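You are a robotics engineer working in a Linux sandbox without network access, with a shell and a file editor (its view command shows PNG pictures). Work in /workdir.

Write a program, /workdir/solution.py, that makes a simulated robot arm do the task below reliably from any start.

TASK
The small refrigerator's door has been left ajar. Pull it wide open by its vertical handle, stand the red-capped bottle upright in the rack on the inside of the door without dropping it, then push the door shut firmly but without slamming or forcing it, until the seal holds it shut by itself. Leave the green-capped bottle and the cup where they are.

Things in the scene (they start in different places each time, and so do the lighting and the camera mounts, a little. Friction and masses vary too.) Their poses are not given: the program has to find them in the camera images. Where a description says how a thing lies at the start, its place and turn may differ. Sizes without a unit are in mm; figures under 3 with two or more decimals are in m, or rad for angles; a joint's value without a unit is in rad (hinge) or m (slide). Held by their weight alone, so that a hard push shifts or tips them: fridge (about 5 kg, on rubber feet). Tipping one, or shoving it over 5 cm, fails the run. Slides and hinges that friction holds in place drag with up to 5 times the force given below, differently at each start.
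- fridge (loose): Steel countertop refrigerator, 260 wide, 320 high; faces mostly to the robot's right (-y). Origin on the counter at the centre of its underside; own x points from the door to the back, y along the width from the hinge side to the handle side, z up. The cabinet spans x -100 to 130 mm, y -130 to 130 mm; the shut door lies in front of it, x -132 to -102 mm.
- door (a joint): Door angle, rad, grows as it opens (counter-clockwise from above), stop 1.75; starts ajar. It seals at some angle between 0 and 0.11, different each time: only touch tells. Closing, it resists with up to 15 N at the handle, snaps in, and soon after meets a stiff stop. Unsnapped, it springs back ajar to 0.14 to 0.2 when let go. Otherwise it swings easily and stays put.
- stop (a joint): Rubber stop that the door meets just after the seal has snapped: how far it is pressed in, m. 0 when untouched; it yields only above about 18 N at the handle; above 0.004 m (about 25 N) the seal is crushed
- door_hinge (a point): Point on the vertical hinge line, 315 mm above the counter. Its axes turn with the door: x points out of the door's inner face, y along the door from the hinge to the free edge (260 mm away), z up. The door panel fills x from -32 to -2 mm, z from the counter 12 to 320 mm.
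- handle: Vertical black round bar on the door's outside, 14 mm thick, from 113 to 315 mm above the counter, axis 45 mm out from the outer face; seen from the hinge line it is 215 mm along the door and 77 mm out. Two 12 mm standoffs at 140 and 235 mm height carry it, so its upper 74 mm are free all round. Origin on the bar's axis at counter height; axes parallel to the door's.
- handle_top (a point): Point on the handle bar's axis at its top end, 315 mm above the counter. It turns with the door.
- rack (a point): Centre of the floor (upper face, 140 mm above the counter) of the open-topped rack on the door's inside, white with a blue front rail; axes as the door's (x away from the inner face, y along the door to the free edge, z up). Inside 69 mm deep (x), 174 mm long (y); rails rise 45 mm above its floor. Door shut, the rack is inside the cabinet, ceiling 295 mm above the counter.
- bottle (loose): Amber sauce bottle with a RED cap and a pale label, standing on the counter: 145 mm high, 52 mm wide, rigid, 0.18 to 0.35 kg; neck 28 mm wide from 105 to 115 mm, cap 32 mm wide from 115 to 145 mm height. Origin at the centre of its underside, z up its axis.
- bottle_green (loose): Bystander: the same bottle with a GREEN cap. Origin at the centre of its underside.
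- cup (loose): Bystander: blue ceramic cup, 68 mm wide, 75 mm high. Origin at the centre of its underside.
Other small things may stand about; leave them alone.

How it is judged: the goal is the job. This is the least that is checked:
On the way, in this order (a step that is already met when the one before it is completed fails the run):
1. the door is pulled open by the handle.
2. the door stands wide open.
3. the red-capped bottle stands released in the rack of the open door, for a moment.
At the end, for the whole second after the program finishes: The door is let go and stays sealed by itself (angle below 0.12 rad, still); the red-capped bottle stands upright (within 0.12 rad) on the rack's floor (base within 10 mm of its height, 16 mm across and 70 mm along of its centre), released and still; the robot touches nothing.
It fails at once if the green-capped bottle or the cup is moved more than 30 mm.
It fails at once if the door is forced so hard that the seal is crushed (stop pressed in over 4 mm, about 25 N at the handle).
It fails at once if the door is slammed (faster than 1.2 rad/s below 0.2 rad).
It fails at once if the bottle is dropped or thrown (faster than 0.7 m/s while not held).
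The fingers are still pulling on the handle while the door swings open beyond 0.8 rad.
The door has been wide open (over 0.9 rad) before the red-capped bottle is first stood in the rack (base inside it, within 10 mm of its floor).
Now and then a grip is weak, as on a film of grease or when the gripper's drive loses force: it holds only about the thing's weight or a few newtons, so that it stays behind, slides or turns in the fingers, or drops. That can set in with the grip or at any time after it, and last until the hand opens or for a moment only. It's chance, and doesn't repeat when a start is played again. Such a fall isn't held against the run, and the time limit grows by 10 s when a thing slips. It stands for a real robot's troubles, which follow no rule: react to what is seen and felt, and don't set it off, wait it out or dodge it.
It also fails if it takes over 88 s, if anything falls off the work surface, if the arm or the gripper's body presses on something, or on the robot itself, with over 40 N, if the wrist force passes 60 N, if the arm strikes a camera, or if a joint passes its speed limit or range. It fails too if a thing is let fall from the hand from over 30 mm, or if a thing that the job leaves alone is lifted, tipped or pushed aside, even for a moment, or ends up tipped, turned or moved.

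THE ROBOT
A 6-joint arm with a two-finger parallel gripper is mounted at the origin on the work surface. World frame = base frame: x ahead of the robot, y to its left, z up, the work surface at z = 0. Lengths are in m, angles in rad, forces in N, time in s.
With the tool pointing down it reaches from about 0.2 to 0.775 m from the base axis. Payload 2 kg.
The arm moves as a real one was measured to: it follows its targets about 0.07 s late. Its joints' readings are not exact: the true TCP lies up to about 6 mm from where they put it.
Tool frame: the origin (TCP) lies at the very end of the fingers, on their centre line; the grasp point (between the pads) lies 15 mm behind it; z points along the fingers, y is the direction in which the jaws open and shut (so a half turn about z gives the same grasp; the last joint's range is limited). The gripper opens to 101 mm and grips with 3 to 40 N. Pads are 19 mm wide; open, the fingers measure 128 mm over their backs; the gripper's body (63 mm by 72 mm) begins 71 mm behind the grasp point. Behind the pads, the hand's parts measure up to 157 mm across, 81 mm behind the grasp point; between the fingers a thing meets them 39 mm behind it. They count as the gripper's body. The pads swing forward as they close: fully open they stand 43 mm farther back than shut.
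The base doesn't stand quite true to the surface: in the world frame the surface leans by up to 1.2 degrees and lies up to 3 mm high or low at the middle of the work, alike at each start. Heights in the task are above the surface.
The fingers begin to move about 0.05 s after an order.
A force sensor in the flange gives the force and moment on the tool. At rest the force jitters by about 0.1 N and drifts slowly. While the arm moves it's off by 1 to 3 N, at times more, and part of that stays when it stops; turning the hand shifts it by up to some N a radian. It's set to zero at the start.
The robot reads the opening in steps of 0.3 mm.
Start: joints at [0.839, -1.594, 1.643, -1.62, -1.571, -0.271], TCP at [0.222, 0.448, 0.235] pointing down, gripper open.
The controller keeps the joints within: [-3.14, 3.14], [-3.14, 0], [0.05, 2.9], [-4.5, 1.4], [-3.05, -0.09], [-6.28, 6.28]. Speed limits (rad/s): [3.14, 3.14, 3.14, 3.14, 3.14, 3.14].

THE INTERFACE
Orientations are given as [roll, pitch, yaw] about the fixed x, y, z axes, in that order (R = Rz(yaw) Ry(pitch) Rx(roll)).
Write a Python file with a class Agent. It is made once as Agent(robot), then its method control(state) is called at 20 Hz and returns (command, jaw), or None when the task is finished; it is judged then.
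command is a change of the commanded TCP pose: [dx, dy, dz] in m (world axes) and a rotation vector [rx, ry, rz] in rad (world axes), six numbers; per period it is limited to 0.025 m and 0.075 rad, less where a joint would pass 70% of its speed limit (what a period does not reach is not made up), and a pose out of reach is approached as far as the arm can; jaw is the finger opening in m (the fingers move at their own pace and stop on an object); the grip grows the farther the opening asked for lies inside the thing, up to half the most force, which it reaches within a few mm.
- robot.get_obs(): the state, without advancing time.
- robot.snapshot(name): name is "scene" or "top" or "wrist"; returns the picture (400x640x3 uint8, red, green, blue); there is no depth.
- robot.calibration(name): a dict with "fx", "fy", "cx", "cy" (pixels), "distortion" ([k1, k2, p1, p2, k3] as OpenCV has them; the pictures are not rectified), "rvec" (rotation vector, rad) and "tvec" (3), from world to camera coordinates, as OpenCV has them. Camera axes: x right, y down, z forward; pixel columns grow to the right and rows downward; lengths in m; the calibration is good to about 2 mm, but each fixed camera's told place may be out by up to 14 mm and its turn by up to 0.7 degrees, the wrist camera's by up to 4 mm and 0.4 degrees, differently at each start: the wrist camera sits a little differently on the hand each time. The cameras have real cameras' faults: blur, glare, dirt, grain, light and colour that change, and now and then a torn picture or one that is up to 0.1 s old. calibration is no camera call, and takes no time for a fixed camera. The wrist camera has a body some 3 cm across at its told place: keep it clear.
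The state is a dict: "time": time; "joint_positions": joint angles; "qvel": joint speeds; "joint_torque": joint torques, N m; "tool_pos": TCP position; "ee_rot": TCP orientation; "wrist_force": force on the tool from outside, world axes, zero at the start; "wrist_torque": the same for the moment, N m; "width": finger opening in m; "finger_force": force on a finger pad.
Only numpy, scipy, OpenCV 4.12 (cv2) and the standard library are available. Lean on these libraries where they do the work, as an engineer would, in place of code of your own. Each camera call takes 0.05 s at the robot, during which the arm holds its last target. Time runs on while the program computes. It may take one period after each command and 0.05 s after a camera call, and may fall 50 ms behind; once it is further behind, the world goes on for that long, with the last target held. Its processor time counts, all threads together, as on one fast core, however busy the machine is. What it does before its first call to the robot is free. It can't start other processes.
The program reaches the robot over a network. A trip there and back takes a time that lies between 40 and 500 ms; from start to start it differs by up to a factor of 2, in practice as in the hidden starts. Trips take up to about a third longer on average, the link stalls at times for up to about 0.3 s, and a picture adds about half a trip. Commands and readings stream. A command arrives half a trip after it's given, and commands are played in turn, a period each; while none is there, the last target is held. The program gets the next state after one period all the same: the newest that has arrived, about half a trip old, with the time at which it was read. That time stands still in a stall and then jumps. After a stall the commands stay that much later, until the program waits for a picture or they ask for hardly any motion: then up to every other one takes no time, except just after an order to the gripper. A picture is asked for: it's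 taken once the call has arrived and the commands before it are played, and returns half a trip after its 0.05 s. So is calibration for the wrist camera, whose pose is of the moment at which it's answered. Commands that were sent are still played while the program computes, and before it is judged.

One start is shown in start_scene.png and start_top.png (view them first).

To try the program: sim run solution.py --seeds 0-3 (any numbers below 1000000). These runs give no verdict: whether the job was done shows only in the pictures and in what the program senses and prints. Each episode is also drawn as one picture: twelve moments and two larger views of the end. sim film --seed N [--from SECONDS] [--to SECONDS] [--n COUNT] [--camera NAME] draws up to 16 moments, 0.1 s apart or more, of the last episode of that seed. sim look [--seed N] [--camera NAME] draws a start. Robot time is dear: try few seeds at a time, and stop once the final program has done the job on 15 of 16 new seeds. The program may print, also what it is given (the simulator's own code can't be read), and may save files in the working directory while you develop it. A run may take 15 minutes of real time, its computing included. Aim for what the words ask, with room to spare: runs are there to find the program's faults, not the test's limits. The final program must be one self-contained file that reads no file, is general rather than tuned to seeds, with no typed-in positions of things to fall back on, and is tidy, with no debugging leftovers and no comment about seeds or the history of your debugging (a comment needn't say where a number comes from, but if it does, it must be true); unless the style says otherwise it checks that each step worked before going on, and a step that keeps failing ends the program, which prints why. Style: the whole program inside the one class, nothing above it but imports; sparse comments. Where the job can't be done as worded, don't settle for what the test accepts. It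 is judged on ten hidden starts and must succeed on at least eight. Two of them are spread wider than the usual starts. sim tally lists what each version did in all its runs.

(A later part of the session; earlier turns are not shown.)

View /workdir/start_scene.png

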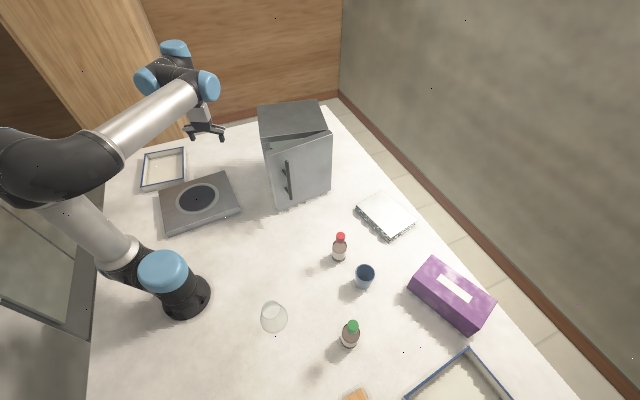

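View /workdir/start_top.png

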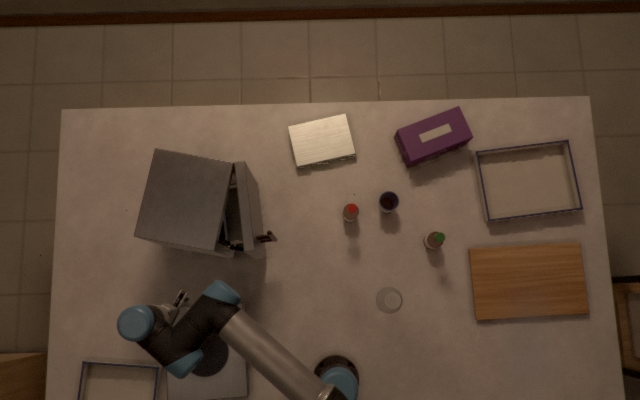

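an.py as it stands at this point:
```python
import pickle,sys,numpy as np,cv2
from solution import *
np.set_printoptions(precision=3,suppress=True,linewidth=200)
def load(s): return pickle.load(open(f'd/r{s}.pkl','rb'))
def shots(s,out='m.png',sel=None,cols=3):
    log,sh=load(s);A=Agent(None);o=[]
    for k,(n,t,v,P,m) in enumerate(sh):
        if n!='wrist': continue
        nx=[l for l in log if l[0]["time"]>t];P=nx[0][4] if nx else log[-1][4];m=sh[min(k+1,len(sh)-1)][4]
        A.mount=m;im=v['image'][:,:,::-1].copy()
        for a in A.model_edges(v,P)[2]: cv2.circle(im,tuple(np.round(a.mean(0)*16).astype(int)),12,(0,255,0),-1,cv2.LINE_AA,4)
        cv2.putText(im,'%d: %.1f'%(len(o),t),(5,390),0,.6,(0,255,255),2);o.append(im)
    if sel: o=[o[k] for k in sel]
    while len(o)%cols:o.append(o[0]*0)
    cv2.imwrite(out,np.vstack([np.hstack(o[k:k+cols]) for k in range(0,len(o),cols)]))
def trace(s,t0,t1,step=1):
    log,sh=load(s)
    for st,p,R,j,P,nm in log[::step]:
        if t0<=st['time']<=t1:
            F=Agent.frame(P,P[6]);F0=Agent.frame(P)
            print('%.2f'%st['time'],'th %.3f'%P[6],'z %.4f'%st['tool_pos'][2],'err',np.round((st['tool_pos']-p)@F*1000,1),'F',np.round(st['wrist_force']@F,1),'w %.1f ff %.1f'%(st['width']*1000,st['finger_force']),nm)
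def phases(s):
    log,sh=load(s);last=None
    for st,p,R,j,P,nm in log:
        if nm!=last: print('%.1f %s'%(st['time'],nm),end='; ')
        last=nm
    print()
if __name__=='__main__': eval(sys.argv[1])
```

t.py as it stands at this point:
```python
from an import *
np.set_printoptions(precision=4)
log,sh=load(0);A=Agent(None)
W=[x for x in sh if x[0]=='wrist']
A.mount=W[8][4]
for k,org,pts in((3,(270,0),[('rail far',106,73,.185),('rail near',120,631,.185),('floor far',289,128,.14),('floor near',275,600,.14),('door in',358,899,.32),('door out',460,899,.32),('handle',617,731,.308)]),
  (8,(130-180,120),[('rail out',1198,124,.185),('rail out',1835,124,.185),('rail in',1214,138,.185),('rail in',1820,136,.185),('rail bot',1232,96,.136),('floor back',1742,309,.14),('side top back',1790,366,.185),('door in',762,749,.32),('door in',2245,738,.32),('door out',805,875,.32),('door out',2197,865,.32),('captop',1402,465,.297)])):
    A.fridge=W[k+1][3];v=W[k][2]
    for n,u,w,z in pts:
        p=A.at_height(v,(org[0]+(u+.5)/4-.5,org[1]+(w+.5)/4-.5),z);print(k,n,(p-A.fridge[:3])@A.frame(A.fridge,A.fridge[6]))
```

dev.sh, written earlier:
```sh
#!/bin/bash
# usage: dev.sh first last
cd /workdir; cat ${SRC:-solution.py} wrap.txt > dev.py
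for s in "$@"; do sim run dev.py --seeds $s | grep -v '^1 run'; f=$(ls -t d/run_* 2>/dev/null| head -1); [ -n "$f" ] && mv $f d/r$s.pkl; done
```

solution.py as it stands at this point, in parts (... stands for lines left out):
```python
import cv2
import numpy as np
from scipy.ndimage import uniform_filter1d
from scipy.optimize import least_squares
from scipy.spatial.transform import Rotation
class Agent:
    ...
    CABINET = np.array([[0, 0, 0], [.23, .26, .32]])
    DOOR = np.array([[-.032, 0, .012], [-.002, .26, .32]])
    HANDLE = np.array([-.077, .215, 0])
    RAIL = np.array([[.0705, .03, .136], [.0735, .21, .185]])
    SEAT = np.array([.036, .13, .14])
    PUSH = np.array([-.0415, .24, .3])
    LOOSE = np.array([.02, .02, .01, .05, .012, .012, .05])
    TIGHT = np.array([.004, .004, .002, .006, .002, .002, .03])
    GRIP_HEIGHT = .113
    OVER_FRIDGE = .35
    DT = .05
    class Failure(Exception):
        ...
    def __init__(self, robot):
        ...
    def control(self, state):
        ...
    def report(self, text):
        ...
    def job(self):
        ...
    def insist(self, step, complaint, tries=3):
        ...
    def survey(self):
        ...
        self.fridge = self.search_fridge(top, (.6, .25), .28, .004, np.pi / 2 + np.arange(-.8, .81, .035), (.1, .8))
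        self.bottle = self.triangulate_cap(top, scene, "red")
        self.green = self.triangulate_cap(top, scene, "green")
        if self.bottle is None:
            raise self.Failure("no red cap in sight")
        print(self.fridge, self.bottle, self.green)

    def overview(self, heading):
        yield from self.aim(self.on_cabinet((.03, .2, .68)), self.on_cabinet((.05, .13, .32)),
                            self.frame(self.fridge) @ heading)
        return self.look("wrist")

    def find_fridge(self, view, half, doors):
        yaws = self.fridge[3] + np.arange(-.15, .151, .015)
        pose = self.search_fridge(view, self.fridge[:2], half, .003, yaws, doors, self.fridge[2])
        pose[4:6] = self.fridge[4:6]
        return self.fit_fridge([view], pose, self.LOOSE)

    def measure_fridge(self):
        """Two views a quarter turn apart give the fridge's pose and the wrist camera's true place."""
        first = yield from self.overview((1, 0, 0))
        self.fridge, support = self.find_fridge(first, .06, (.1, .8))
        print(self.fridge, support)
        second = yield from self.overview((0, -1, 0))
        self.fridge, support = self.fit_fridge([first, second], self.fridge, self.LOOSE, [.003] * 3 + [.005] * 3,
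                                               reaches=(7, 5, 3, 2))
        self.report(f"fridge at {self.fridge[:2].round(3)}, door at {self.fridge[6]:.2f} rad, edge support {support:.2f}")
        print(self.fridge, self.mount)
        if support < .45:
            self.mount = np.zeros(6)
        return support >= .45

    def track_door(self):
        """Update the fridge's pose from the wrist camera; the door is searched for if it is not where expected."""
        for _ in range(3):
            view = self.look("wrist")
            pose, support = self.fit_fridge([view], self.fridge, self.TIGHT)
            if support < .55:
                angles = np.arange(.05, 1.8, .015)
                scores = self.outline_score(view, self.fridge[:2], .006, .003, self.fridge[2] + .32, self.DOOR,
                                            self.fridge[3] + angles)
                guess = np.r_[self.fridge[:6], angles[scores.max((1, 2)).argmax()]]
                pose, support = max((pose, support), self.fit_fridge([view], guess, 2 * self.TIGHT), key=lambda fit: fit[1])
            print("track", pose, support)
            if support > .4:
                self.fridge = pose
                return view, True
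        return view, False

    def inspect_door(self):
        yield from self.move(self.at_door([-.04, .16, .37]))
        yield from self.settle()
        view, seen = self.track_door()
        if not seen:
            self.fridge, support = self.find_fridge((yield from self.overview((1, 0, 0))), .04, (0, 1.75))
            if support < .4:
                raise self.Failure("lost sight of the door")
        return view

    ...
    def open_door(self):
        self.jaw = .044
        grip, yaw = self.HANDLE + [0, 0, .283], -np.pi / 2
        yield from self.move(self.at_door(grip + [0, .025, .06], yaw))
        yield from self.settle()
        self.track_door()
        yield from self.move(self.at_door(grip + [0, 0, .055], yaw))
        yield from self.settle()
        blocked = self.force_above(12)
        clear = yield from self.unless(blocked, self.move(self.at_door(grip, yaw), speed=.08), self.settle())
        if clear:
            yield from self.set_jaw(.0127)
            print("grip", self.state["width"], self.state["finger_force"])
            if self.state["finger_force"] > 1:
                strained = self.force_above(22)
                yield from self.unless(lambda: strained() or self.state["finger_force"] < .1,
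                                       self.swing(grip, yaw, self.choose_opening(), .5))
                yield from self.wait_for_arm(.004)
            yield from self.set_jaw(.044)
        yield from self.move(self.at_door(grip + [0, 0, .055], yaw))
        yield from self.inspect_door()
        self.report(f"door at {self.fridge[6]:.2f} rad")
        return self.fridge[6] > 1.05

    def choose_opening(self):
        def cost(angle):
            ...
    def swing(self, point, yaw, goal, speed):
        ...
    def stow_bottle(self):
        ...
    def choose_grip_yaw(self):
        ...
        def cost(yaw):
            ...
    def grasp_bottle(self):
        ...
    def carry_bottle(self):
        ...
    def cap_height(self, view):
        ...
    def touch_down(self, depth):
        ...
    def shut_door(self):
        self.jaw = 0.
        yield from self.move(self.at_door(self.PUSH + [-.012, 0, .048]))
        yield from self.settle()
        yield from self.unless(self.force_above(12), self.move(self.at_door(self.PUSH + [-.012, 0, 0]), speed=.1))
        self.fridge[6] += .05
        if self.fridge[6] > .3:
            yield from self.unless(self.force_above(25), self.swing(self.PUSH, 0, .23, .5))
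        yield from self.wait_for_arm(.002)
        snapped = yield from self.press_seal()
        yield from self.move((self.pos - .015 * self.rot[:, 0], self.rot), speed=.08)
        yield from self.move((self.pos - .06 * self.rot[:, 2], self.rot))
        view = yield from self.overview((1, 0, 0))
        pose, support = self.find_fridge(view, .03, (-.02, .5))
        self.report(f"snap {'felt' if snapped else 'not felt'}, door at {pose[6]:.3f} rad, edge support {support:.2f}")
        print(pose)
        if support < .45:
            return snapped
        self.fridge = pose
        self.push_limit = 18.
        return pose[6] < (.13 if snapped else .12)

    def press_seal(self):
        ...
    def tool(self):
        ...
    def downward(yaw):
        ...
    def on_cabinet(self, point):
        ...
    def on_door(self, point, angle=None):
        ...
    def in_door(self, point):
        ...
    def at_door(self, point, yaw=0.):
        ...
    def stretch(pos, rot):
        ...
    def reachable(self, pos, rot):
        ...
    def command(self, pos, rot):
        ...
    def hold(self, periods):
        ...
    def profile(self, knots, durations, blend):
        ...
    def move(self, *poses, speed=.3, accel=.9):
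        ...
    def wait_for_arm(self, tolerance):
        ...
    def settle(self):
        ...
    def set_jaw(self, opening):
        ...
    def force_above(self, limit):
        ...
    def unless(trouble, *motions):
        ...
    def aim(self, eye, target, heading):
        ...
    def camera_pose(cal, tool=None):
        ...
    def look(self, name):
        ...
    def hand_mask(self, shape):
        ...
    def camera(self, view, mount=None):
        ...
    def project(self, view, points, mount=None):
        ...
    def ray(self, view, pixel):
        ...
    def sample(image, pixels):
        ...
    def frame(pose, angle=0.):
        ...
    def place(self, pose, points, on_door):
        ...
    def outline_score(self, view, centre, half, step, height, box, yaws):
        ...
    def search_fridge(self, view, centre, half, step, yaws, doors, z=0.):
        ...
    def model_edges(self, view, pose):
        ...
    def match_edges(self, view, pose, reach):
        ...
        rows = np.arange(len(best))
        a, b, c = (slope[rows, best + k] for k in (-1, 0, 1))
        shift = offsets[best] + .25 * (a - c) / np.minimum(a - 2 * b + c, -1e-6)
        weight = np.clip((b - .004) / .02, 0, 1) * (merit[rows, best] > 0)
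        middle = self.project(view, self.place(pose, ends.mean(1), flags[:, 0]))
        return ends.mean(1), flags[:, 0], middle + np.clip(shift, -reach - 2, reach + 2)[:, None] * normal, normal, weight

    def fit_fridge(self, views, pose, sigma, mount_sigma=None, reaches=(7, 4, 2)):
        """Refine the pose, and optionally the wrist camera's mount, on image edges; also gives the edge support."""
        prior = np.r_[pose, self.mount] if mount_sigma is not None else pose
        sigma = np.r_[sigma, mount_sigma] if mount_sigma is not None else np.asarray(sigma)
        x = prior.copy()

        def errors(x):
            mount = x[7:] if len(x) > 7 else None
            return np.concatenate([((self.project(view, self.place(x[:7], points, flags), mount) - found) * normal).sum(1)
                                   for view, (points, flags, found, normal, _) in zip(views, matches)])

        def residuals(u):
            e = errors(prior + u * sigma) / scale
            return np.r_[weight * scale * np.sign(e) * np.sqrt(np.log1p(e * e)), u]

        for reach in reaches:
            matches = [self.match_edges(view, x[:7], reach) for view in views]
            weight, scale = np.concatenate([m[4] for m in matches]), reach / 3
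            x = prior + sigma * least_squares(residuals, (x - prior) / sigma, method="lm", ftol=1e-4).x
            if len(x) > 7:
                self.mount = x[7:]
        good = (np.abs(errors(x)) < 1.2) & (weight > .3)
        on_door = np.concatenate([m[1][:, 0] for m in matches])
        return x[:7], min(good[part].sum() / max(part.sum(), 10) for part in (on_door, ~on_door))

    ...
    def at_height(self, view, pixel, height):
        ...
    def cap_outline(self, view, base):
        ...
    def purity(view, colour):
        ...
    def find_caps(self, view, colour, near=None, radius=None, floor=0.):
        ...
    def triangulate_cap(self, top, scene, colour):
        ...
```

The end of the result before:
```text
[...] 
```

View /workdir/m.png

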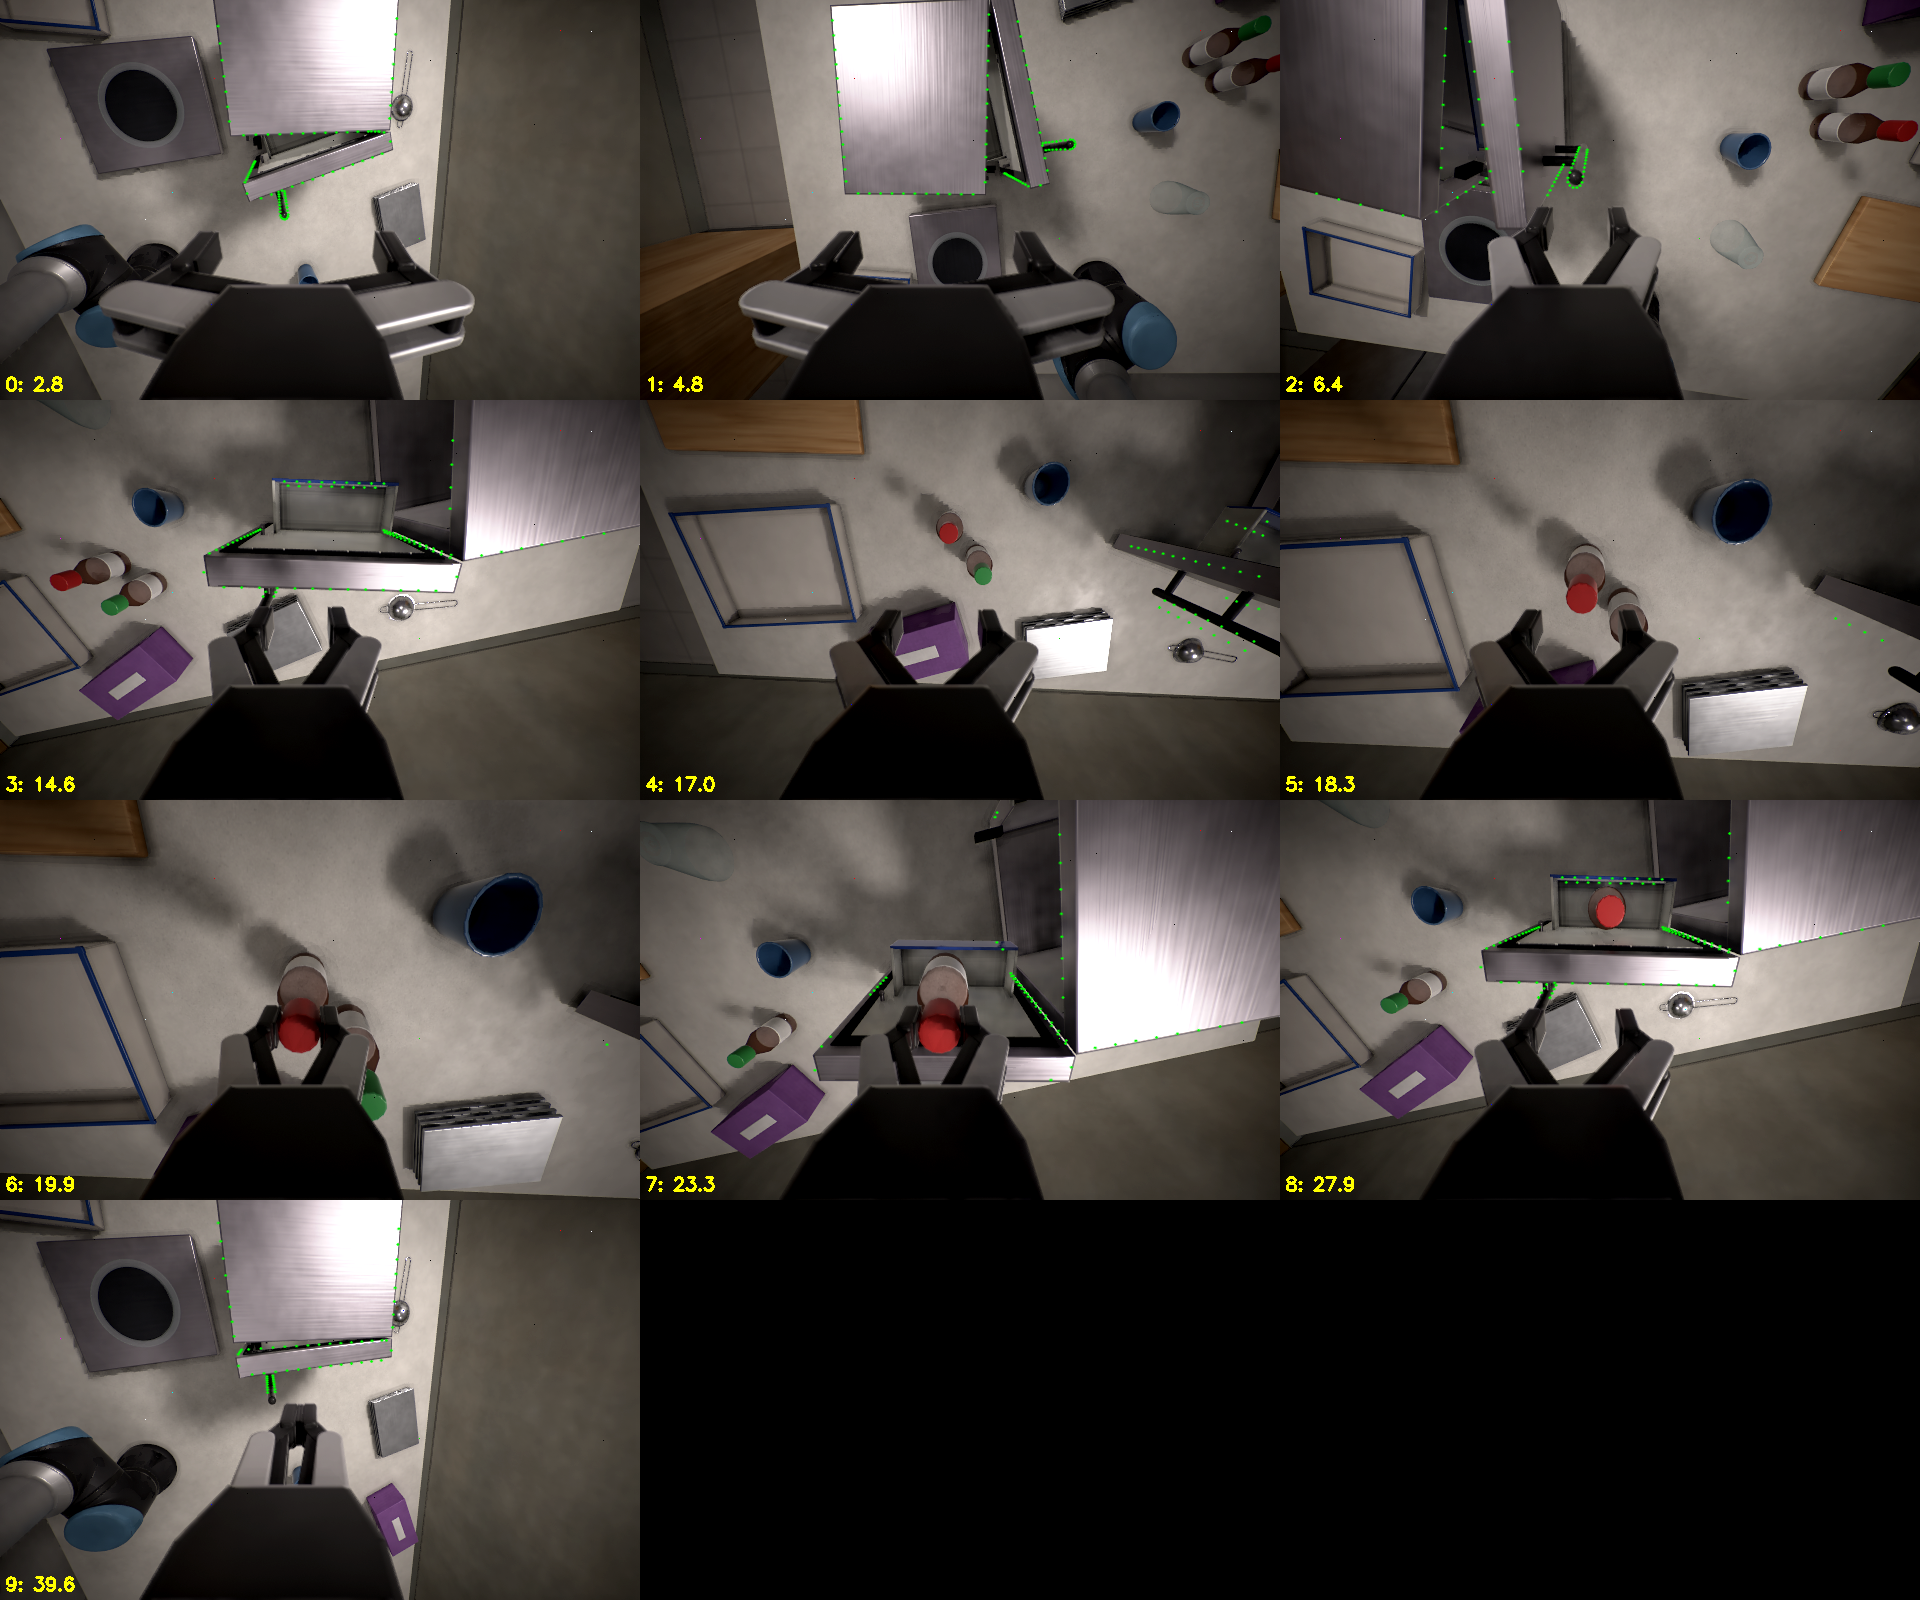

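```bash
cd /workdir; python3 an.py "trace(1,6.5,13,4)" | cut -c1-110; python3 an.py "trace(1,22,24,2)"| cut -c1-110; cat > t.py <<'E'
from an import *
np.set_printoptions(precision=4)
def V(W,k):
    v=W[k][2];v['tone']=np.log(cv2.GaussianBlur(v['image'].astype(np.float32),(0,0),.6).mean(2)+20);return v
def draw(v,P,box,f=3):
    im=cv2.resize(np.uint8(255*(v['image'][:,:,::-1]/255)**.6),None,fx=f,fy=f,interpolation=cv2.INTER_CUBIC).copy()
    for a in A.model_edges(v,P)[2]: cv2.circle(im,tuple(np.round(((a.mean(0)+.5)*f-.5)*16).astype(int)),24,(0,255,0),-1,cv2.LINE_AA,4)
    return im[:260*f,box*f:(box+300)*f]
A=Agent(None);o=[]
for s in (1,3):
    log,sh=load(s);W=[x for x in sh if x[0]=='wrist'];A.mount=W[3][4]
    for k,b in ((2,60),(3,190)):
        P0=[l for l in log if l[0]["time"]>W[k][1]][0][4]
        P,q=A.fit_fridge([V(W,k)],P0,A.LOOSE,reaches=(4,4,2,2));print(k,P0,P,q);o.append(draw(V(W,k),P,b))
cv2.imwrite('m.png',np.vstack([np.hstack(o[:2]),np.hstack(o[2:])]))
E
python3 t.py
```

View /workdir/m.png

```text
6.58 th 0.321 z 0.3360 err [-0.8  5.6  1.4] F [1.6 3.3 0.1] w 44.0 ff 0.0 insist/open_door/settle/wait_for_arm
6.78 th 0.321 z 0.3345 err [ 0.  -0.   7.9] F [0.9 4.3 0.6] w 44.0 ff 0.0 insist/open_door/unless
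6.97 th 0.321 z 0.3248 err [-0.  -0.  14.3] F [1.2 3.7 0.9] w 44.0 ff 0.0 insist/open_door/unless
7.17 th 0.321 z 0.3088 err [-0.  -0.  14.2] F [1.3 4.5 0.1] w 44.0 ff 0.0 insist/open_door/unless
7.38 th 0.321 z 0.2921 err [-0.  -0.  12.5] F [0.2 4.6 0.7] w 44.0 ff 0.0 insist/open_door/unless
7.58 th 0.321 z 0.2797 err [0.1 0.2 0.2] F [0.8 4.1 0.2] w 44.0 ff 0.0 insist/open_door/unless
7.78 th 0.321 z 0.2796 err [-0.  0. -0.] F [0.7 3.6 0.5] w 40.8 ff 0.0 insist/open_door/set_jaw/hold
7.97 th 0.321 z 0.2796 err [-0.  0. -0.] F [0.6 3.6 0.5] w 15.6 ff 0.0 insist/open_door/set_jaw/hold
8.18 th 0.326 z 0.2797 err [1.  0.3 0.1] F [1.2 3.4 2. ] w 13.4 ff 10.3 insist/open_door/unless
8.38 th 0.352 z 0.2797 err [5.4 1.8 0.1] F [1.9 4.6 2.5] w 13.4 ff 10.3 insist/open_door/unless
8.58 th 0.402 z 0.2797 err [9.5 3.2 0.1] F [2.5 5.3 1.5] w 13.4 ff 10.3 insist/open_door/unless
8.78 th 0.476 z 0.2798 err [14.4  4.8  0.1] F [2.2 6.4 2.1] w 13.4 ff 10.4 insist/open_door/unless
8.97 th 0.571 z 0.2799 err [18.6  6.2  0.1] F [2.  9.4 3. ] w 13.4 ff 10.5 insist/open_door/unless
9.18 th 0.671 z 0.2800 err [19.1  6.7  0.2] F [ 0.5 10.9  4.6] w 13.4 ff 10.7 insist/open_door/unless
9.38 th 0.771 z 0.2801 err [18.9  7.1  0.3] F [-0.4 14.6  5. ] w 13.4 ff 10.8 insist/open_door/unless
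9.57 th 0.871 z 0.2803 err [18.8  7.4  0.3] F [-0.3 13.7  6.7] w 13.4 ff 10.9 insist/open_door/unless
9.78 th 0.971 z 0.2803 err [18.7  7.6  0.4] F [-0.1 14.5  5.7] w 13.4 ff 10.8 insist/open_door/unless
9.97 th 1.071 z 0.2803 err [18.7  7.7  0.4] F [-0.9 13.9  4.5] w 13.4 ff 10.8 insist/open_door/unless
10.18 th 1.171 z 0.2804 err [17.8  7.7  0.5] F [-2.4 13.3  6.1] w 13.4 ff 10.9 insist/open_door/unless
10.38 th 1.271 z 0.2804 err [17.7  8.1  0.6] F [-3.  15.1  5.6] w 13.4 ff 10.9 insist/open_door/unless
10.57 th 1.371 z 0.2804 err [18.8  8.3  0.7] F [-3.3 13.6  4.1] w 13.4 ff 10.9 insist/open_door/unless
10.78 th 1.463 z 0.2803 err [16.1  7.8  0.7] F [-4.6 12.6  5. ] w 13.4 ff 10.9 insist/open_door/unless
10.97 th 1.532 z 0.2803 err [12.4  7.   0.8] F [-5.6 14.2  6.5] w 13.4 ff 11.0 insist/open_door/unless
11.18 th 1.577 z 0.2802 err [7.9 5.8 0.8] F [-5.8 14.5  6.2] w 13.4 ff 11.0 insist/open_door/unless
11.38 th 1.598 z 0.2803 err [3.3 4.4 0.9] F [-7.8 14.8  6.2] w 13.4 ff 11.1 insist/open_door/unless
11.57 th 1.600 z 0.2802 err [-0.4  3.3  0.9] F [-7.8 15.4  5.9] w 13.4 ff 11.1 insist/open_door/wait_for_arm/h
11.77 th 1.600 z 0.2801 err [-0.5  2.4  0.8] F [-2.1 -3.2 -0.1] w 15.3 ff 0.0 insist/open_door/set_jaw/hold
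11.97 th 1.600 z 0.2793 err [0. 0. 0.] F [-2.  -1.7  0.3] w 41.8 ff 0.0 insist/open_door/set_jaw/hold
12.18 th 1.600 z 0.2793 err [ 0.   0.  -6.7] F [-2.  -1.6  0.2] w 44.0 ff 0.0 insist/open_door/move
12.38 th 1.600 z 0.2889 err [  0.2  -0.1 -32.4] F [-1.9 -2.5 -1.8] w 44.0 ff 0.0 insist/open_door/move
12.58 th 1.600 z 0.3254 err [-0.4  0.4 -9. ] F [-2.9 -3.8  0.8] w 44.0 ff 0.0 insist/open_door/inspect_door/mo
12.78 th 1.600 z 0.3348 err [-2.8  4.  -2.2] F [-1.9 -2.8 -0.4] w 44.0 ff 0.0 insist/open_door/inspect_door/mo
12.97 th 1.600 z 0.3374 err [-5.1  7.6 -4.5] F [-3.8 -3.1  0.7] w 44.0 ff 0.0 insist/open_door/inspect_door/mo
22.07 th 1.595 z 0.2625 err [ 0.1 -0.   1.5] F [ -1.1 -10.9  -2.4] w 31.3 ff 19.0 insist/stow_bottle/unless
22.17 th 1.595 z 0.2606 err [ 0.2 -0.  -0.4] F [  0.1 -11.1  -1.8] w 31.3 ff 19.0 insist/stow_bottle/unless
22.27 th 1.595 z 0.2608 err [ 0.1 -0.   0.2] F [  0.  -10.8  -1.7] w 31.3 ff 19.0 insist/stow_bottle/unless
22.37 th 1.595 z 0.2608 err [ 0.1 -0.   1.3] F [  0.2 -11.   -1.4] w 31.3 ff 19.0 insist/stow_bottle/unless
22.47 th 1.595 z 0.2601 err [ 0.1 -0.   1.6] F [  0.3 -10.8  -1.4] w 31.3 ff 19.0 insist/stow_bottle/unless
22.57 th 1.595 z 0.2591 err [ 0.1 -0.   1.5] F [  0.3 -11.3  -1.4] w 31.3 ff 19.0 insist/stow_bottle/unless
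22.68 th 1.595 z 0.2580 err [ 0.1 -0.   1.5] F [  0.4 -11.3  -1.2] w 31.3 ff 19.0 insist/stow_bottle/unless
22.77 th 1.595 z 0.2571 err [ 0.1 -0.   1.5] F [  0.  -11.2  -1.3] w 31.3 ff 19.0 insist/stow_bottle/unless
22.87 th 1.595 z 0.2561 err [ 0.1 -0.   1.5] F [ -0.3 -11.2  -1.3] w 31.3 ff 19.0 insist/stow_bottle/unless
22.97 th 1.595 z 0.2551 err [ 0.1 -0.   1.5] F [  0.  -11.7  -1.2] w 31.3 ff 19.0 insist/stow_bottle/unless
23.06 th 1.595 z 0.2542 err [ 0.1 -0.   1.6] F [  0.6 -11.9  -1.2] w 31.3 ff 19.0 insist/stow_bottle/unless
23.17 th 1.595 z 0.2531 err [ 0.1 -0.   1.5] F [  0.2 -11.3  -1.3] w 31.3 ff 19.0 insist/stow_bottle/unless
23.27 th 1.595 z 0.2521 err [ 0.1 -0.   1.5] F [ -0.1 -11.4  -1.5] w 31.3 ff 19.0 insist/stow_bottle/unless
23.36 th 1.595 z 0.2512 err [ 0.1 -0.   1.6] F [  0.3 -11.2  -1.3] w 31.3 ff 19.0 insist/stow_bottle/unless
23.47 th 1.595 z 0.2501 err [ 0.1 -0.   1.5] F [ -0.1 -11.2  -1.3] w 31.3 ff 19.0 insist/stow_bottle/unless
23.57 th 1.595 z 0.2495 err [-0.1  0.  -0.1] F [  1.2 -10.9   6.5] w 31.3 ff 19.7 insist/stow_bottle/set_jaw/h
23.67 th 1.595 z 0.2496 err [-0.1  0.1 -0. ] F [  0.8 -11.2   2.5] w 31.3 ff 19.4 insist/stow_bottle/set_jaw/h
23.77 th 1.595 z 0.2497 err [-0.   0.   0.1] F [ -0.2 -11.3   0.6] w 40.5 ff 0.0 insist/stow_bottle/set_jaw/ho
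23.87 th 1.595 z 0.2497 err [ 0. -0.  0.] F [ -0.1 -11.3   0.7] w 53.3 ff 0.0 insist/stow_bottle/set_jaw/hold
23.97 th 1.595 z 0.2497 err [-0.  0.  0.] F [ -0.4 -11.4   0.5] w 55.8 ff 0.0 insist/stow_bottle/set_jaw/hold
2 [ 0.6146  0.2529 -0.0055  1.6278 -0.0102  0.0032  0.3212] [ 0.6148  0.2525 -0.0058  1.6312 -0.0146  0.0019  0.321 ] 0.95
3 [ 0.6173  0.2515 -0.0046  1.6303 -0.0102  0.0031  1.5945] [ 0.6183  0.2512 -0.0023  1.6356 -0.0091 -0.0002  1.5882] 0.7692307692307693
2 [ 0.5896  0.3325 -0.0039  1.5264 -0.0143 -0.0234  0.2706] [ 0.5876  0.3331 -0.0051  1.5402 -0.0177 -0.0083  0.265 ] 0.7368421052631579
3 [ 0.5961  0.3316 -0.0017  1.5282 -0.0148 -0.0223  1.3802] [ 0.594   0.3311 -0.0039  1.5415 -0.0221 -0.0098  1.3618] 0.7076923076923077
```

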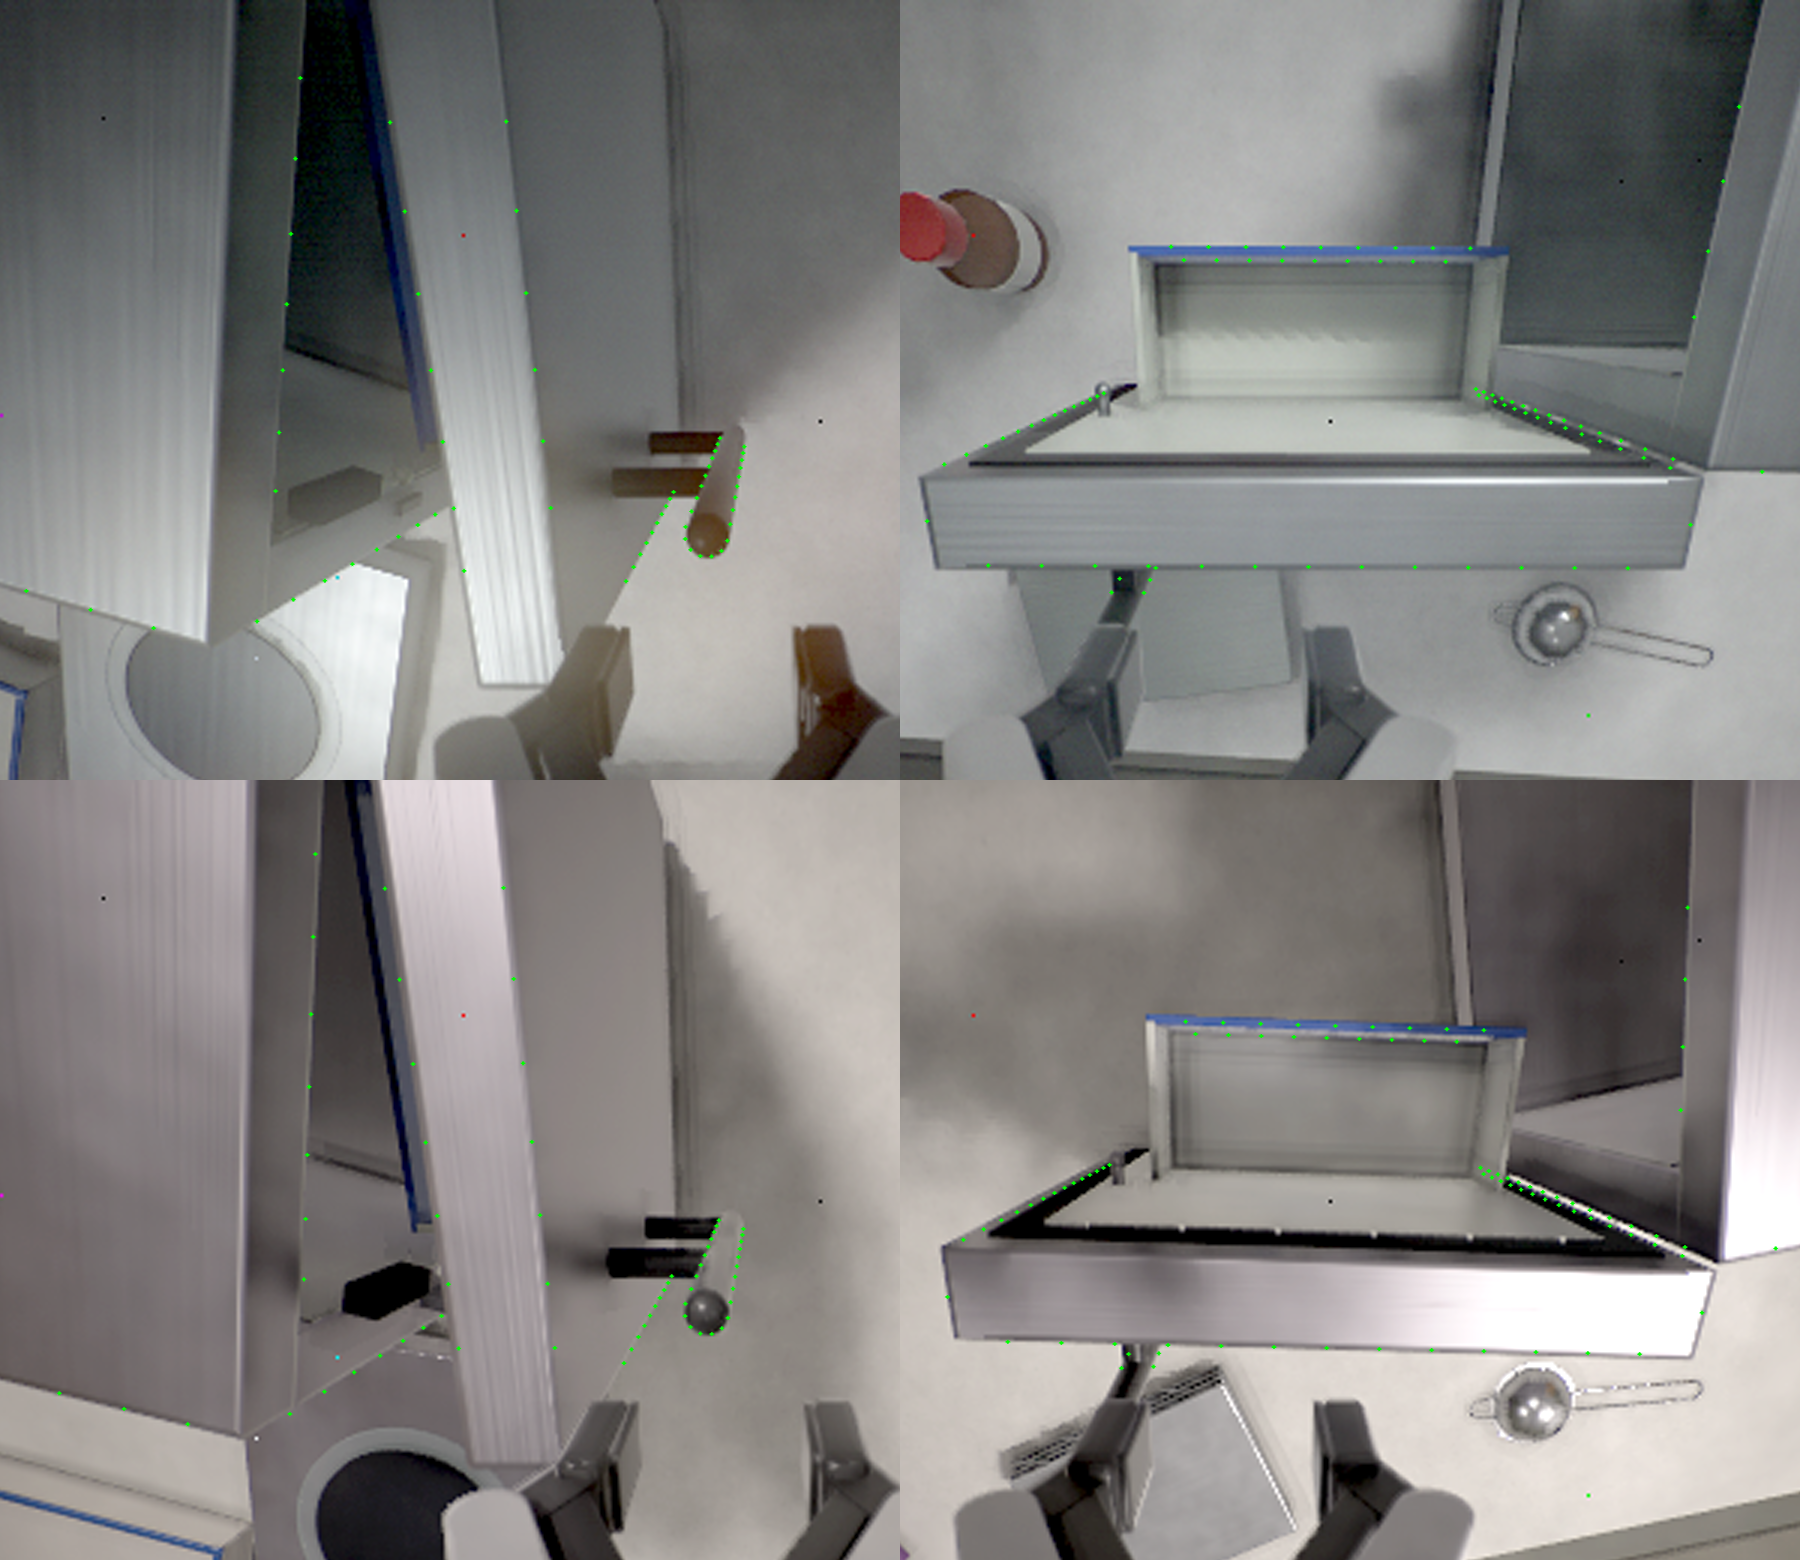

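```bash
cd /workdir; cat > ed.py <<'E'
class Ed:
    def __init__(s,f='solution.py'): s.f=f; s.t=open(f).read()
    def rep(s,a,b):
        assert s.t.count(a)==1,(s.t.count(a),a); s.t=s.t.replace(a,b)
    def fn(s,name,new):
        import re
        m=re.search(r'(    @staticmethod\n)?    def %s\(.*?\n(?=\n    (def |@|# ---)|\Z)'%name,s.t,re.S); assert m,name
        s.t=s.t[:m.start()]+new.strip('\n')+'\n'+s.t[m.end():]
    def save(s): open(s.f,'w').write(s.t)
E
python3 - <<'E'
from ed import *
e=Ed()
e.fn('overview','''
    def overview(self, heading):
        target = self.on_cabinet(np.array([.07, .15, .32]) + .06 * np.array(heading))
        yield from self.aim(self.on_cabinet((.04, .2, .7)), target, self.frame(self.fridge) @ heading)
        return self.look("wrist")
''')
e.fn('find_fridge','''
    def find_fridge(self, view, half, doors):
        yaws = self.fridge[3] + np.arange(-.15, .151, .015)
        pose = self.search_fridge(view, self.fridge[:2], half, .003, yaws, doors, self.fridge[2])
        pose[4:6] = self.fridge[4:6]
        return self.best_fit(view, [pose, self.fridge], self.LOOSE, shakes=10)

    def best_fit(self, view, guesses, sigma, shakes=0):
        """Fit from each guess, then from shaken copies of the best, to get clear of look-alike edges."""
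        fits = [self.fit_fridge([view], guess, sigma) for guess in guesses]
        for shake in np.random.default_rng(0).normal(size=(shakes, 7)) * [.004, .004, .003, .02, 0, 0, .025]:
            pose, support = max(fits, key=lambda fit: fit[1])
            if support > .9:
                break
            start = pose + shake
            start[4:6] = guesses[0][4:6]
            fits.append(self.fit_fridge([view], guesses[0], sigma, start=start, reaches=(5, 3, 2)))
        return max(fits, key=lambda fit: fit[1])
''')
e.rep("mount_sigma=None, reaches=(7, 4, 2)):","mount_sigma=None, start=None, reaches=(7, 4, 2)):")
e.rep("        x = prior.copy()\n","        x = prior if start is None else start\n")
e.rep("pose, support = self.fit_fridge([view], self.fridge, self.TIGHT)\n            if support < .55","pose, support = self.best_fit(view, [self.fridge], self.TIGHT, shakes=4)\n            if support < .55")
e.rep("""pose, support = max((pose, support), self.fit_fridge([view], guess, 2 * self.TIGHT), key=lambda fit: fit[1])""","pose, support = self.best_fit(view, [pose, guess], 2 * self.TIGHT, shakes=4)")
e.rep("        self.track_door()\n","        hinge = self.fridge[:2]\n        self.track_door()\n")
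e.rep("set_jaw(.0127)","set_jaw(.0133)")
e.rep("self.swing(grip, yaw, self.choose_opening(), .5))","self.pull(grip, yaw, (hinge + self.fridge[:2]) / 2))")
e.fn('swing','''
    def swing(self, goal, speed):
        for angle in self.profile([self.fridge[6], goal], [abs(goal - self.fridge[6]) / speed], .8):
            self.fridge[6] = angle[0]
            yield

    def pull(self, grip, yaw, hinge):
        """Follow the handle's arc about hinge, giving way to forces along the door."""
        self.fridge[:2] = hinge
        point = self.in_door(self.pos)
        rest = self.state["wrist_force"] @ self.rot[:, 0]
        give = 0.
        for _ in self.swing(self.choose_opening(), .4):
            load = rest - self.state["wrist_force"] @ self.tool()[0][:, 0]
            give = np.clip(give + .0004 * self.DT * (load - np.clip(load, -3, 3)), -.006, .006)
            yield self.command(*self.at_door(point + [0, give, 0], yaw))
        print("give", give, load)
''')
e.rep("self.pull(grip, yaw,","self.pull(yaw,");e.rep("def pull(self, grip, yaw,","def pull(self, yaw,")
e.rep("""            yield from self.unless(self.force_above(25), self.swing(self.PUSH, 0, .23, .5))""","""            arc = (self.command(*self.at_door(self.PUSH)) for _ in self.swing(.23, .5))
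            yield from self.unless(self.force_above(25), arc)""")
e.rep("""            yield from self.set_jaw(.044)
        yield from self.move(self.at_door(grip + [0, 0, .055], yaw))""","""            yield from self.set_jaw(.044)
        yield from self.move((self.pos + (self.pos[2] - self.fridge[2] - .34) * self.rot[:, 2], self.rot))""")
e.save()
E
./dev.sh 3 4 5 6 7 8 | grep -v '^ *\[(np'
```

```text
seed 3: ran (43.27 s, 1.63 s of it while the program computed)
  peaks (forces smoothed over 0.04 s; joint_speed as a share of its limit): {'wrist_N': 12.53, 'joint_speed': 0.49}
  printed:
    [0.588  0.322  0.     1.5058 0.     0.     0.245 ] [ 0.5313 -0.2936  0.    ] [ 0.5982 -0.2295  0.    ]
    [ 0.5929  0.3316 -0.007   1.5288 -0.0105 -0.0031  0.2861] 0.7045454545454546
      5.3 s  fridge at [0.596 0.33 ], door at 0.27 rad, edge support 0.66
    [ 0.5964  0.3295 -0.0048  1.5288 -0.0185 -0.017   0.273 ] [ 0.0005 -0.      0.0003  0.0008 -0.0002  0.0005]
    track [ 0.5905  0.3329 -0.0043  1.5331 -0.0184 -0.0169  0.2659] 0.5789473684210527
    grip 0.013717 5.588406622409821
    give 0.0009804130890689227 2.98145022435385
    track [ 0.5908  0.3282 -0.0031  1.5288 -0.0181 -0.0152  1.403 ] 0.7164179104477612
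     16.1 s  door at 1.40 rad
    hover [ 0.5908  0.33   -0.0028  1.5288 -0.0181 -0.0151  1.4163] 0.8461538461538461 0.0
    touch [-0.     0.     0.003]
    track [ 0.5899  0.3278 -0.0027  1.526  -0.018  -0.0134  1.4082] 0.782608695652174
     29.2 s  bottle in the rack, -4 mm across from its middle
    seal 8.917177520691682 0.9497642011908692 5.1585742025663395 0.05120340972003907
     41.5 s  snap felt, door at 0.057 rad, edge support 0.60
    [ 0.5911  0.3281 -0.0039  1.521  -0.0194 -0.0049  0.0573]
     41.5 s  done
seed 3 drawn, picture: /workdir/pics/film_13_3.png
seed 4: ran (40.83 s, 1.38 s of it while the program computed)
  peaks (forces smoothed over 0.04 s; joint_speed as a share of its limit): {'wrist_N': 11.58, 'joint_speed': 0.47}
  printed:
    [0.684  0.222  0.     1.3658 0.     0.     0.28  ] [ 0.4552 -0.1331 -0.    ] [ 0.4044 -0.2771  0.    ]
    [ 0.6975  0.2204 -0.0054  1.4014 -0.0145  0.0002  0.3018] 0.8378378378378378
      5.5 s  fridge at [0.697 0.218], door at 0.30 rad, edge support 0.82
    [ 0.6968  0.2182 -0.0045  1.4005 -0.0221 -0.0008  0.3023] [-0.0005 -0.0003  0.      0.0011  0.0004  0.0004]
    track [ 0.6928  0.2196 -0.0053  1.4052 -0.0199 -0.0012  0.2929] 0.6
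    grip 0.013717 5.476626679301262
    give 0.000566148229145331 3.5112407632706555
    track [ 0.6912  0.2165 -0.0073  1.3999 -0.0193 -0.0009  1.4211] 0.6923076923076923
     16.0 s  door at 1.42 rad
    hover [ 0.692   0.2182 -0.0071  1.3992 -0.0193 -0.0009  1.4215] 0.5 7.19704978138988e-05
    touch [0.0001 0.     0.0017]
    track [ 0.6918  0.2168 -0.0087  1.3947 -0.0191 -0.0008  1.4226] 0.7571428571428571
     27.6 s  bottle in the rack, -1 mm across from its middle
    seal 6.889613844894687 1.6228092832905796 6.1614726210991595 0.08041701403330805
     39.1 s  snap felt, door at 0.106 rad, edge support 0.50
    [ 0.6963  0.2178 -0.0046  1.4009 -0.0234  0.0012  0.106 ]
     39.1 s  done
seed 4 drawn, picture: /workdir/pics/film_14_4.png
seed 5: ran (43.62 s, 1.04 s of it while the program computed)
  peaks (forces smoothed over 0.04 s; joint_speed as a share of its limit): {'wrist_N': 11.72, 'joint_speed': 0.48}
  printed:
    [0.656  0.226  0.     1.4008 0.     0.     0.21  ] [ 0.6231 -0.116   0.    ] [ 0.4859 -0.0799  0.    ]
    [ 0.6623  0.2327 -0.005   1.4491 -0.0109  0.0016  0.2256] 0.8936170212765957
      5.5 s  fridge at [0.658 0.229], door at 0.23 rad, edge support 0.92
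    [ 0.6579  0.2286 -0.0052  1.4489 -0.0177  0.0064  0.2263] [-0.0022 -0.0016 -0.0003  0.0025 -0.0014  0.0004]
    track [ 0.6543  0.2299 -0.0067  1.4517 -0.0172  0.006   0.2249] 0.86
    grip 0.013717 5.345550701022148
    give 0.001513919778288268 3.089138693839805
    track [ 0.6558  0.225  -0.0091  1.4516 -0.0169  0.0054  1.2368] 0.76
     15.8 s  door at 1.24 rad
    hover [ 0.6576  0.2283 -0.0077  1.4508 -0.0171  0.0057  1.2348] 0.7142857142857143 0.005060343154921487
    touch [-0.      0.0001 -0.0055]
    track [ 0.6556  0.2245 -0.0087  1.4505 -0.0171  0.0053  1.2398] 0.7536231884057971
     28.8 s  bottle in the rack, -1 mm across from its middle
    seal 8.096337871017246 -0.0965845904732038 4.5003195972653005 0.02619082410492842
     42.0 s  snap felt, door at 0.075 rad, edge support 0.88
    [ 0.66    0.2302 -0.0064  1.4536 -0.0135  0.0027  0.0755]
     42.0 s  done
seed 5 drawn, picture: /workdir/pics/film_15_5.png
seed 6: ran (44.14 s, 1.08 s of it while the program computed)
  peaks (forces smoothed over 0.04 s; joint_speed as a share of its limit): {'wrist_N': 12.41, 'joint_speed': 0.49}
  printed:
    [0.62   0.234  0.     1.4708 0.     0.     0.105 ] [ 0.6401 -0.2919  0.    ] [ 0.3787 -0.2578 -0.    ]
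    [ 0.6301  0.2295 -0.0021  1.4761 -0.0082 -0.0002  0.2785] 0.825
      5.2 s  fridge at [0.628 0.229], door at 0.28 rad, edge support 0.79
    [ 0.6277  0.2285 -0.0012  1.4764 -0.0158  0.0021  0.2765] [ 0.0005 -0.0011  0.0002  0.0019  0.0012  0.0004]
    track [ 0.6231  0.2304 -0.0015  1.4802 -0.0143  0.0019  0.2754] 0.6530612244897959
    grip 0.013717 4.955029115080833
    give 0.002036228536267839 3.325491721134142
    track [ 0.6234  0.2269 -0.0024  1.4759 -0.0143  0.001   1.4064] 0.7313432835820896
     15.7 s  door at 1.41 rad
    hover [ 0.6248  0.2284 -0.002   1.4767 -0.0145  0.0012  1.4304] 0.625 0.0
    touch [ 0.0001 -0.      0.001 ]
    track [ 0.6235  0.2265 -0.0026  1.473  -0.0148  0.0001  1.4104] 0.7638888888888888
     28.6 s  bottle in the rack, -2 mm across from its middle
    seal 7.6353044506711 -0.4239042789151416 4.825353889237156 0.00880561619687399
     42.6 s  snap felt, door at 0.019 rad, edge support 0.90
    [ 0.6263  0.2305 -0.0025  1.4794 -0.0077  0.0087  0.0192]
     42.6 s  done
seed 6 drawn, picture: /workdir/pics/film_16_6.png
seed 7: ran (41.53 s, 1.2 s of it while the program computed)
  peaks (forces smoothed over 0.04 s; joint_speed as a share of its limit): {'wrist_N': 10.74, 'joint_speed': 0.49}
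  printed:
    [0.592  0.282  0.     1.4358 0.     0.     0.245 ] [ 0.4169 -0.2137  0.    ] [ 0.5846 -0.1783  0.    ]
    [ 0.5908  0.272  -0.0034  1.4378 -0.0168 -0.0028  0.2581] 0.7948717948717948
      5.0 s  fridge at [0.59  0.272], door at 0.26 rad, edge support 0.83
    [ 0.5898  0.2717 -0.0024  1.4375 -0.0243 -0.0006  0.2571] [0.0006 0.0001 0.0002 0.0013 0.0026 0.0004]
    track [ 0.5856  0.2732 -0.0026  1.44   -0.0222 -0.0009  0.2421] 0.6938775510204082
    grip 0.013717 5.166740790009499
    give 0.0016627693850619 2.673736255914215
    track [ 0.585   0.2698 -0.0032  1.4377 -0.022  -0.0008  1.4118] 0.8846153846153846
     15.5 s  door at 1.41 rad
    hover [ 0.5851  0.2714 -0.0033  1.4404 -0.0217 -0.0008  1.4397] 0.75 0.0
    touch [0.0001 0.     0.0041]
    track [ 0.5846  0.2692 -0.0035  1.4359 -0.0217 -0.0007  1.4153] 0.8846153846153846
     27.5 s  bottle in the rack, -5 mm across from its middle
    seal 7.55044306164699 0.39563195446813687 5.3080699262331175 0.0462499999999989
     39.9 s  snap felt, door at 0.102 rad, edge support 0.70
    [ 0.5896  0.275  -0.0049  1.4424 -0.0155  0.0041  0.1015]
     39.9 s  done
seed 7 drawn, picture: /workdir/pics/film_17_7.png
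seed 8: ran (44.38 s, 1.37 s of it while the program computed)
  peaks (forces smoothed over 0.04 s; joint_speed as a share of its limit): {'wrist_N': 12.01, 'joint_speed': 0.48}
  printed:
    [0.632  0.35   0.     1.5758 0.     0.     0.28  ] [ 0.4743 -0.3188 -0.    ] [ 0.4128 -0.3708 -0.    ]
    [ 0.6375  0.3551 -0.0028  1.5785 -0.0107 -0.0095  0.3052] 0.8409090909090909
      5.6 s  fridge at [0.637 0.355], door at 0.31 rad, edge support 0.84
    [ 0.6371  0.3551 -0.0025  1.5765 -0.0155 -0.0119  0.3076] [ 0.0004 -0.0001  0.0001  0.0019  0.0031  0.0004]
    track [ 0.6318  0.3569 -0.0034  1.578  -0.015  -0.0117  0.3055] 0.8367346938775511
    grip 0.013717 5.268213897943497
    give 0.0005358391258893738 3.5050328460094877
    track [ 0.6345  0.3538 -0.0028  1.5786 -0.0149 -0.0108  1.3867] 0.746268656716418
     16.1 s  door at 1.39 rad
    hover [ 0.6345  0.3547 -0.0028  1.5789 -0.015  -0.0107  1.3875] 0.6153846153846154 0.0
    touch [-0.      0.      0.0009]
    track [ 0.6344  0.3536 -0.0028  1.5796 -0.0151 -0.0101  1.3861] 0.7681159420289855
     30.2 s  bottle in the rack, -2 mm across from its middle
    seal 7.150281653074234 0.7040466697939071 5.5931718266186525 0.04403819862538917
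     42.7 s  snap felt, door at 0.055 rad, edge support 0.80
    [ 0.6387  0.3567 -0.0022  1.582  -0.0123 -0.0153  0.0554]
     42.7 s  done
seed 8 drawn, picture: /workdir/pics/film_18_8.png
```

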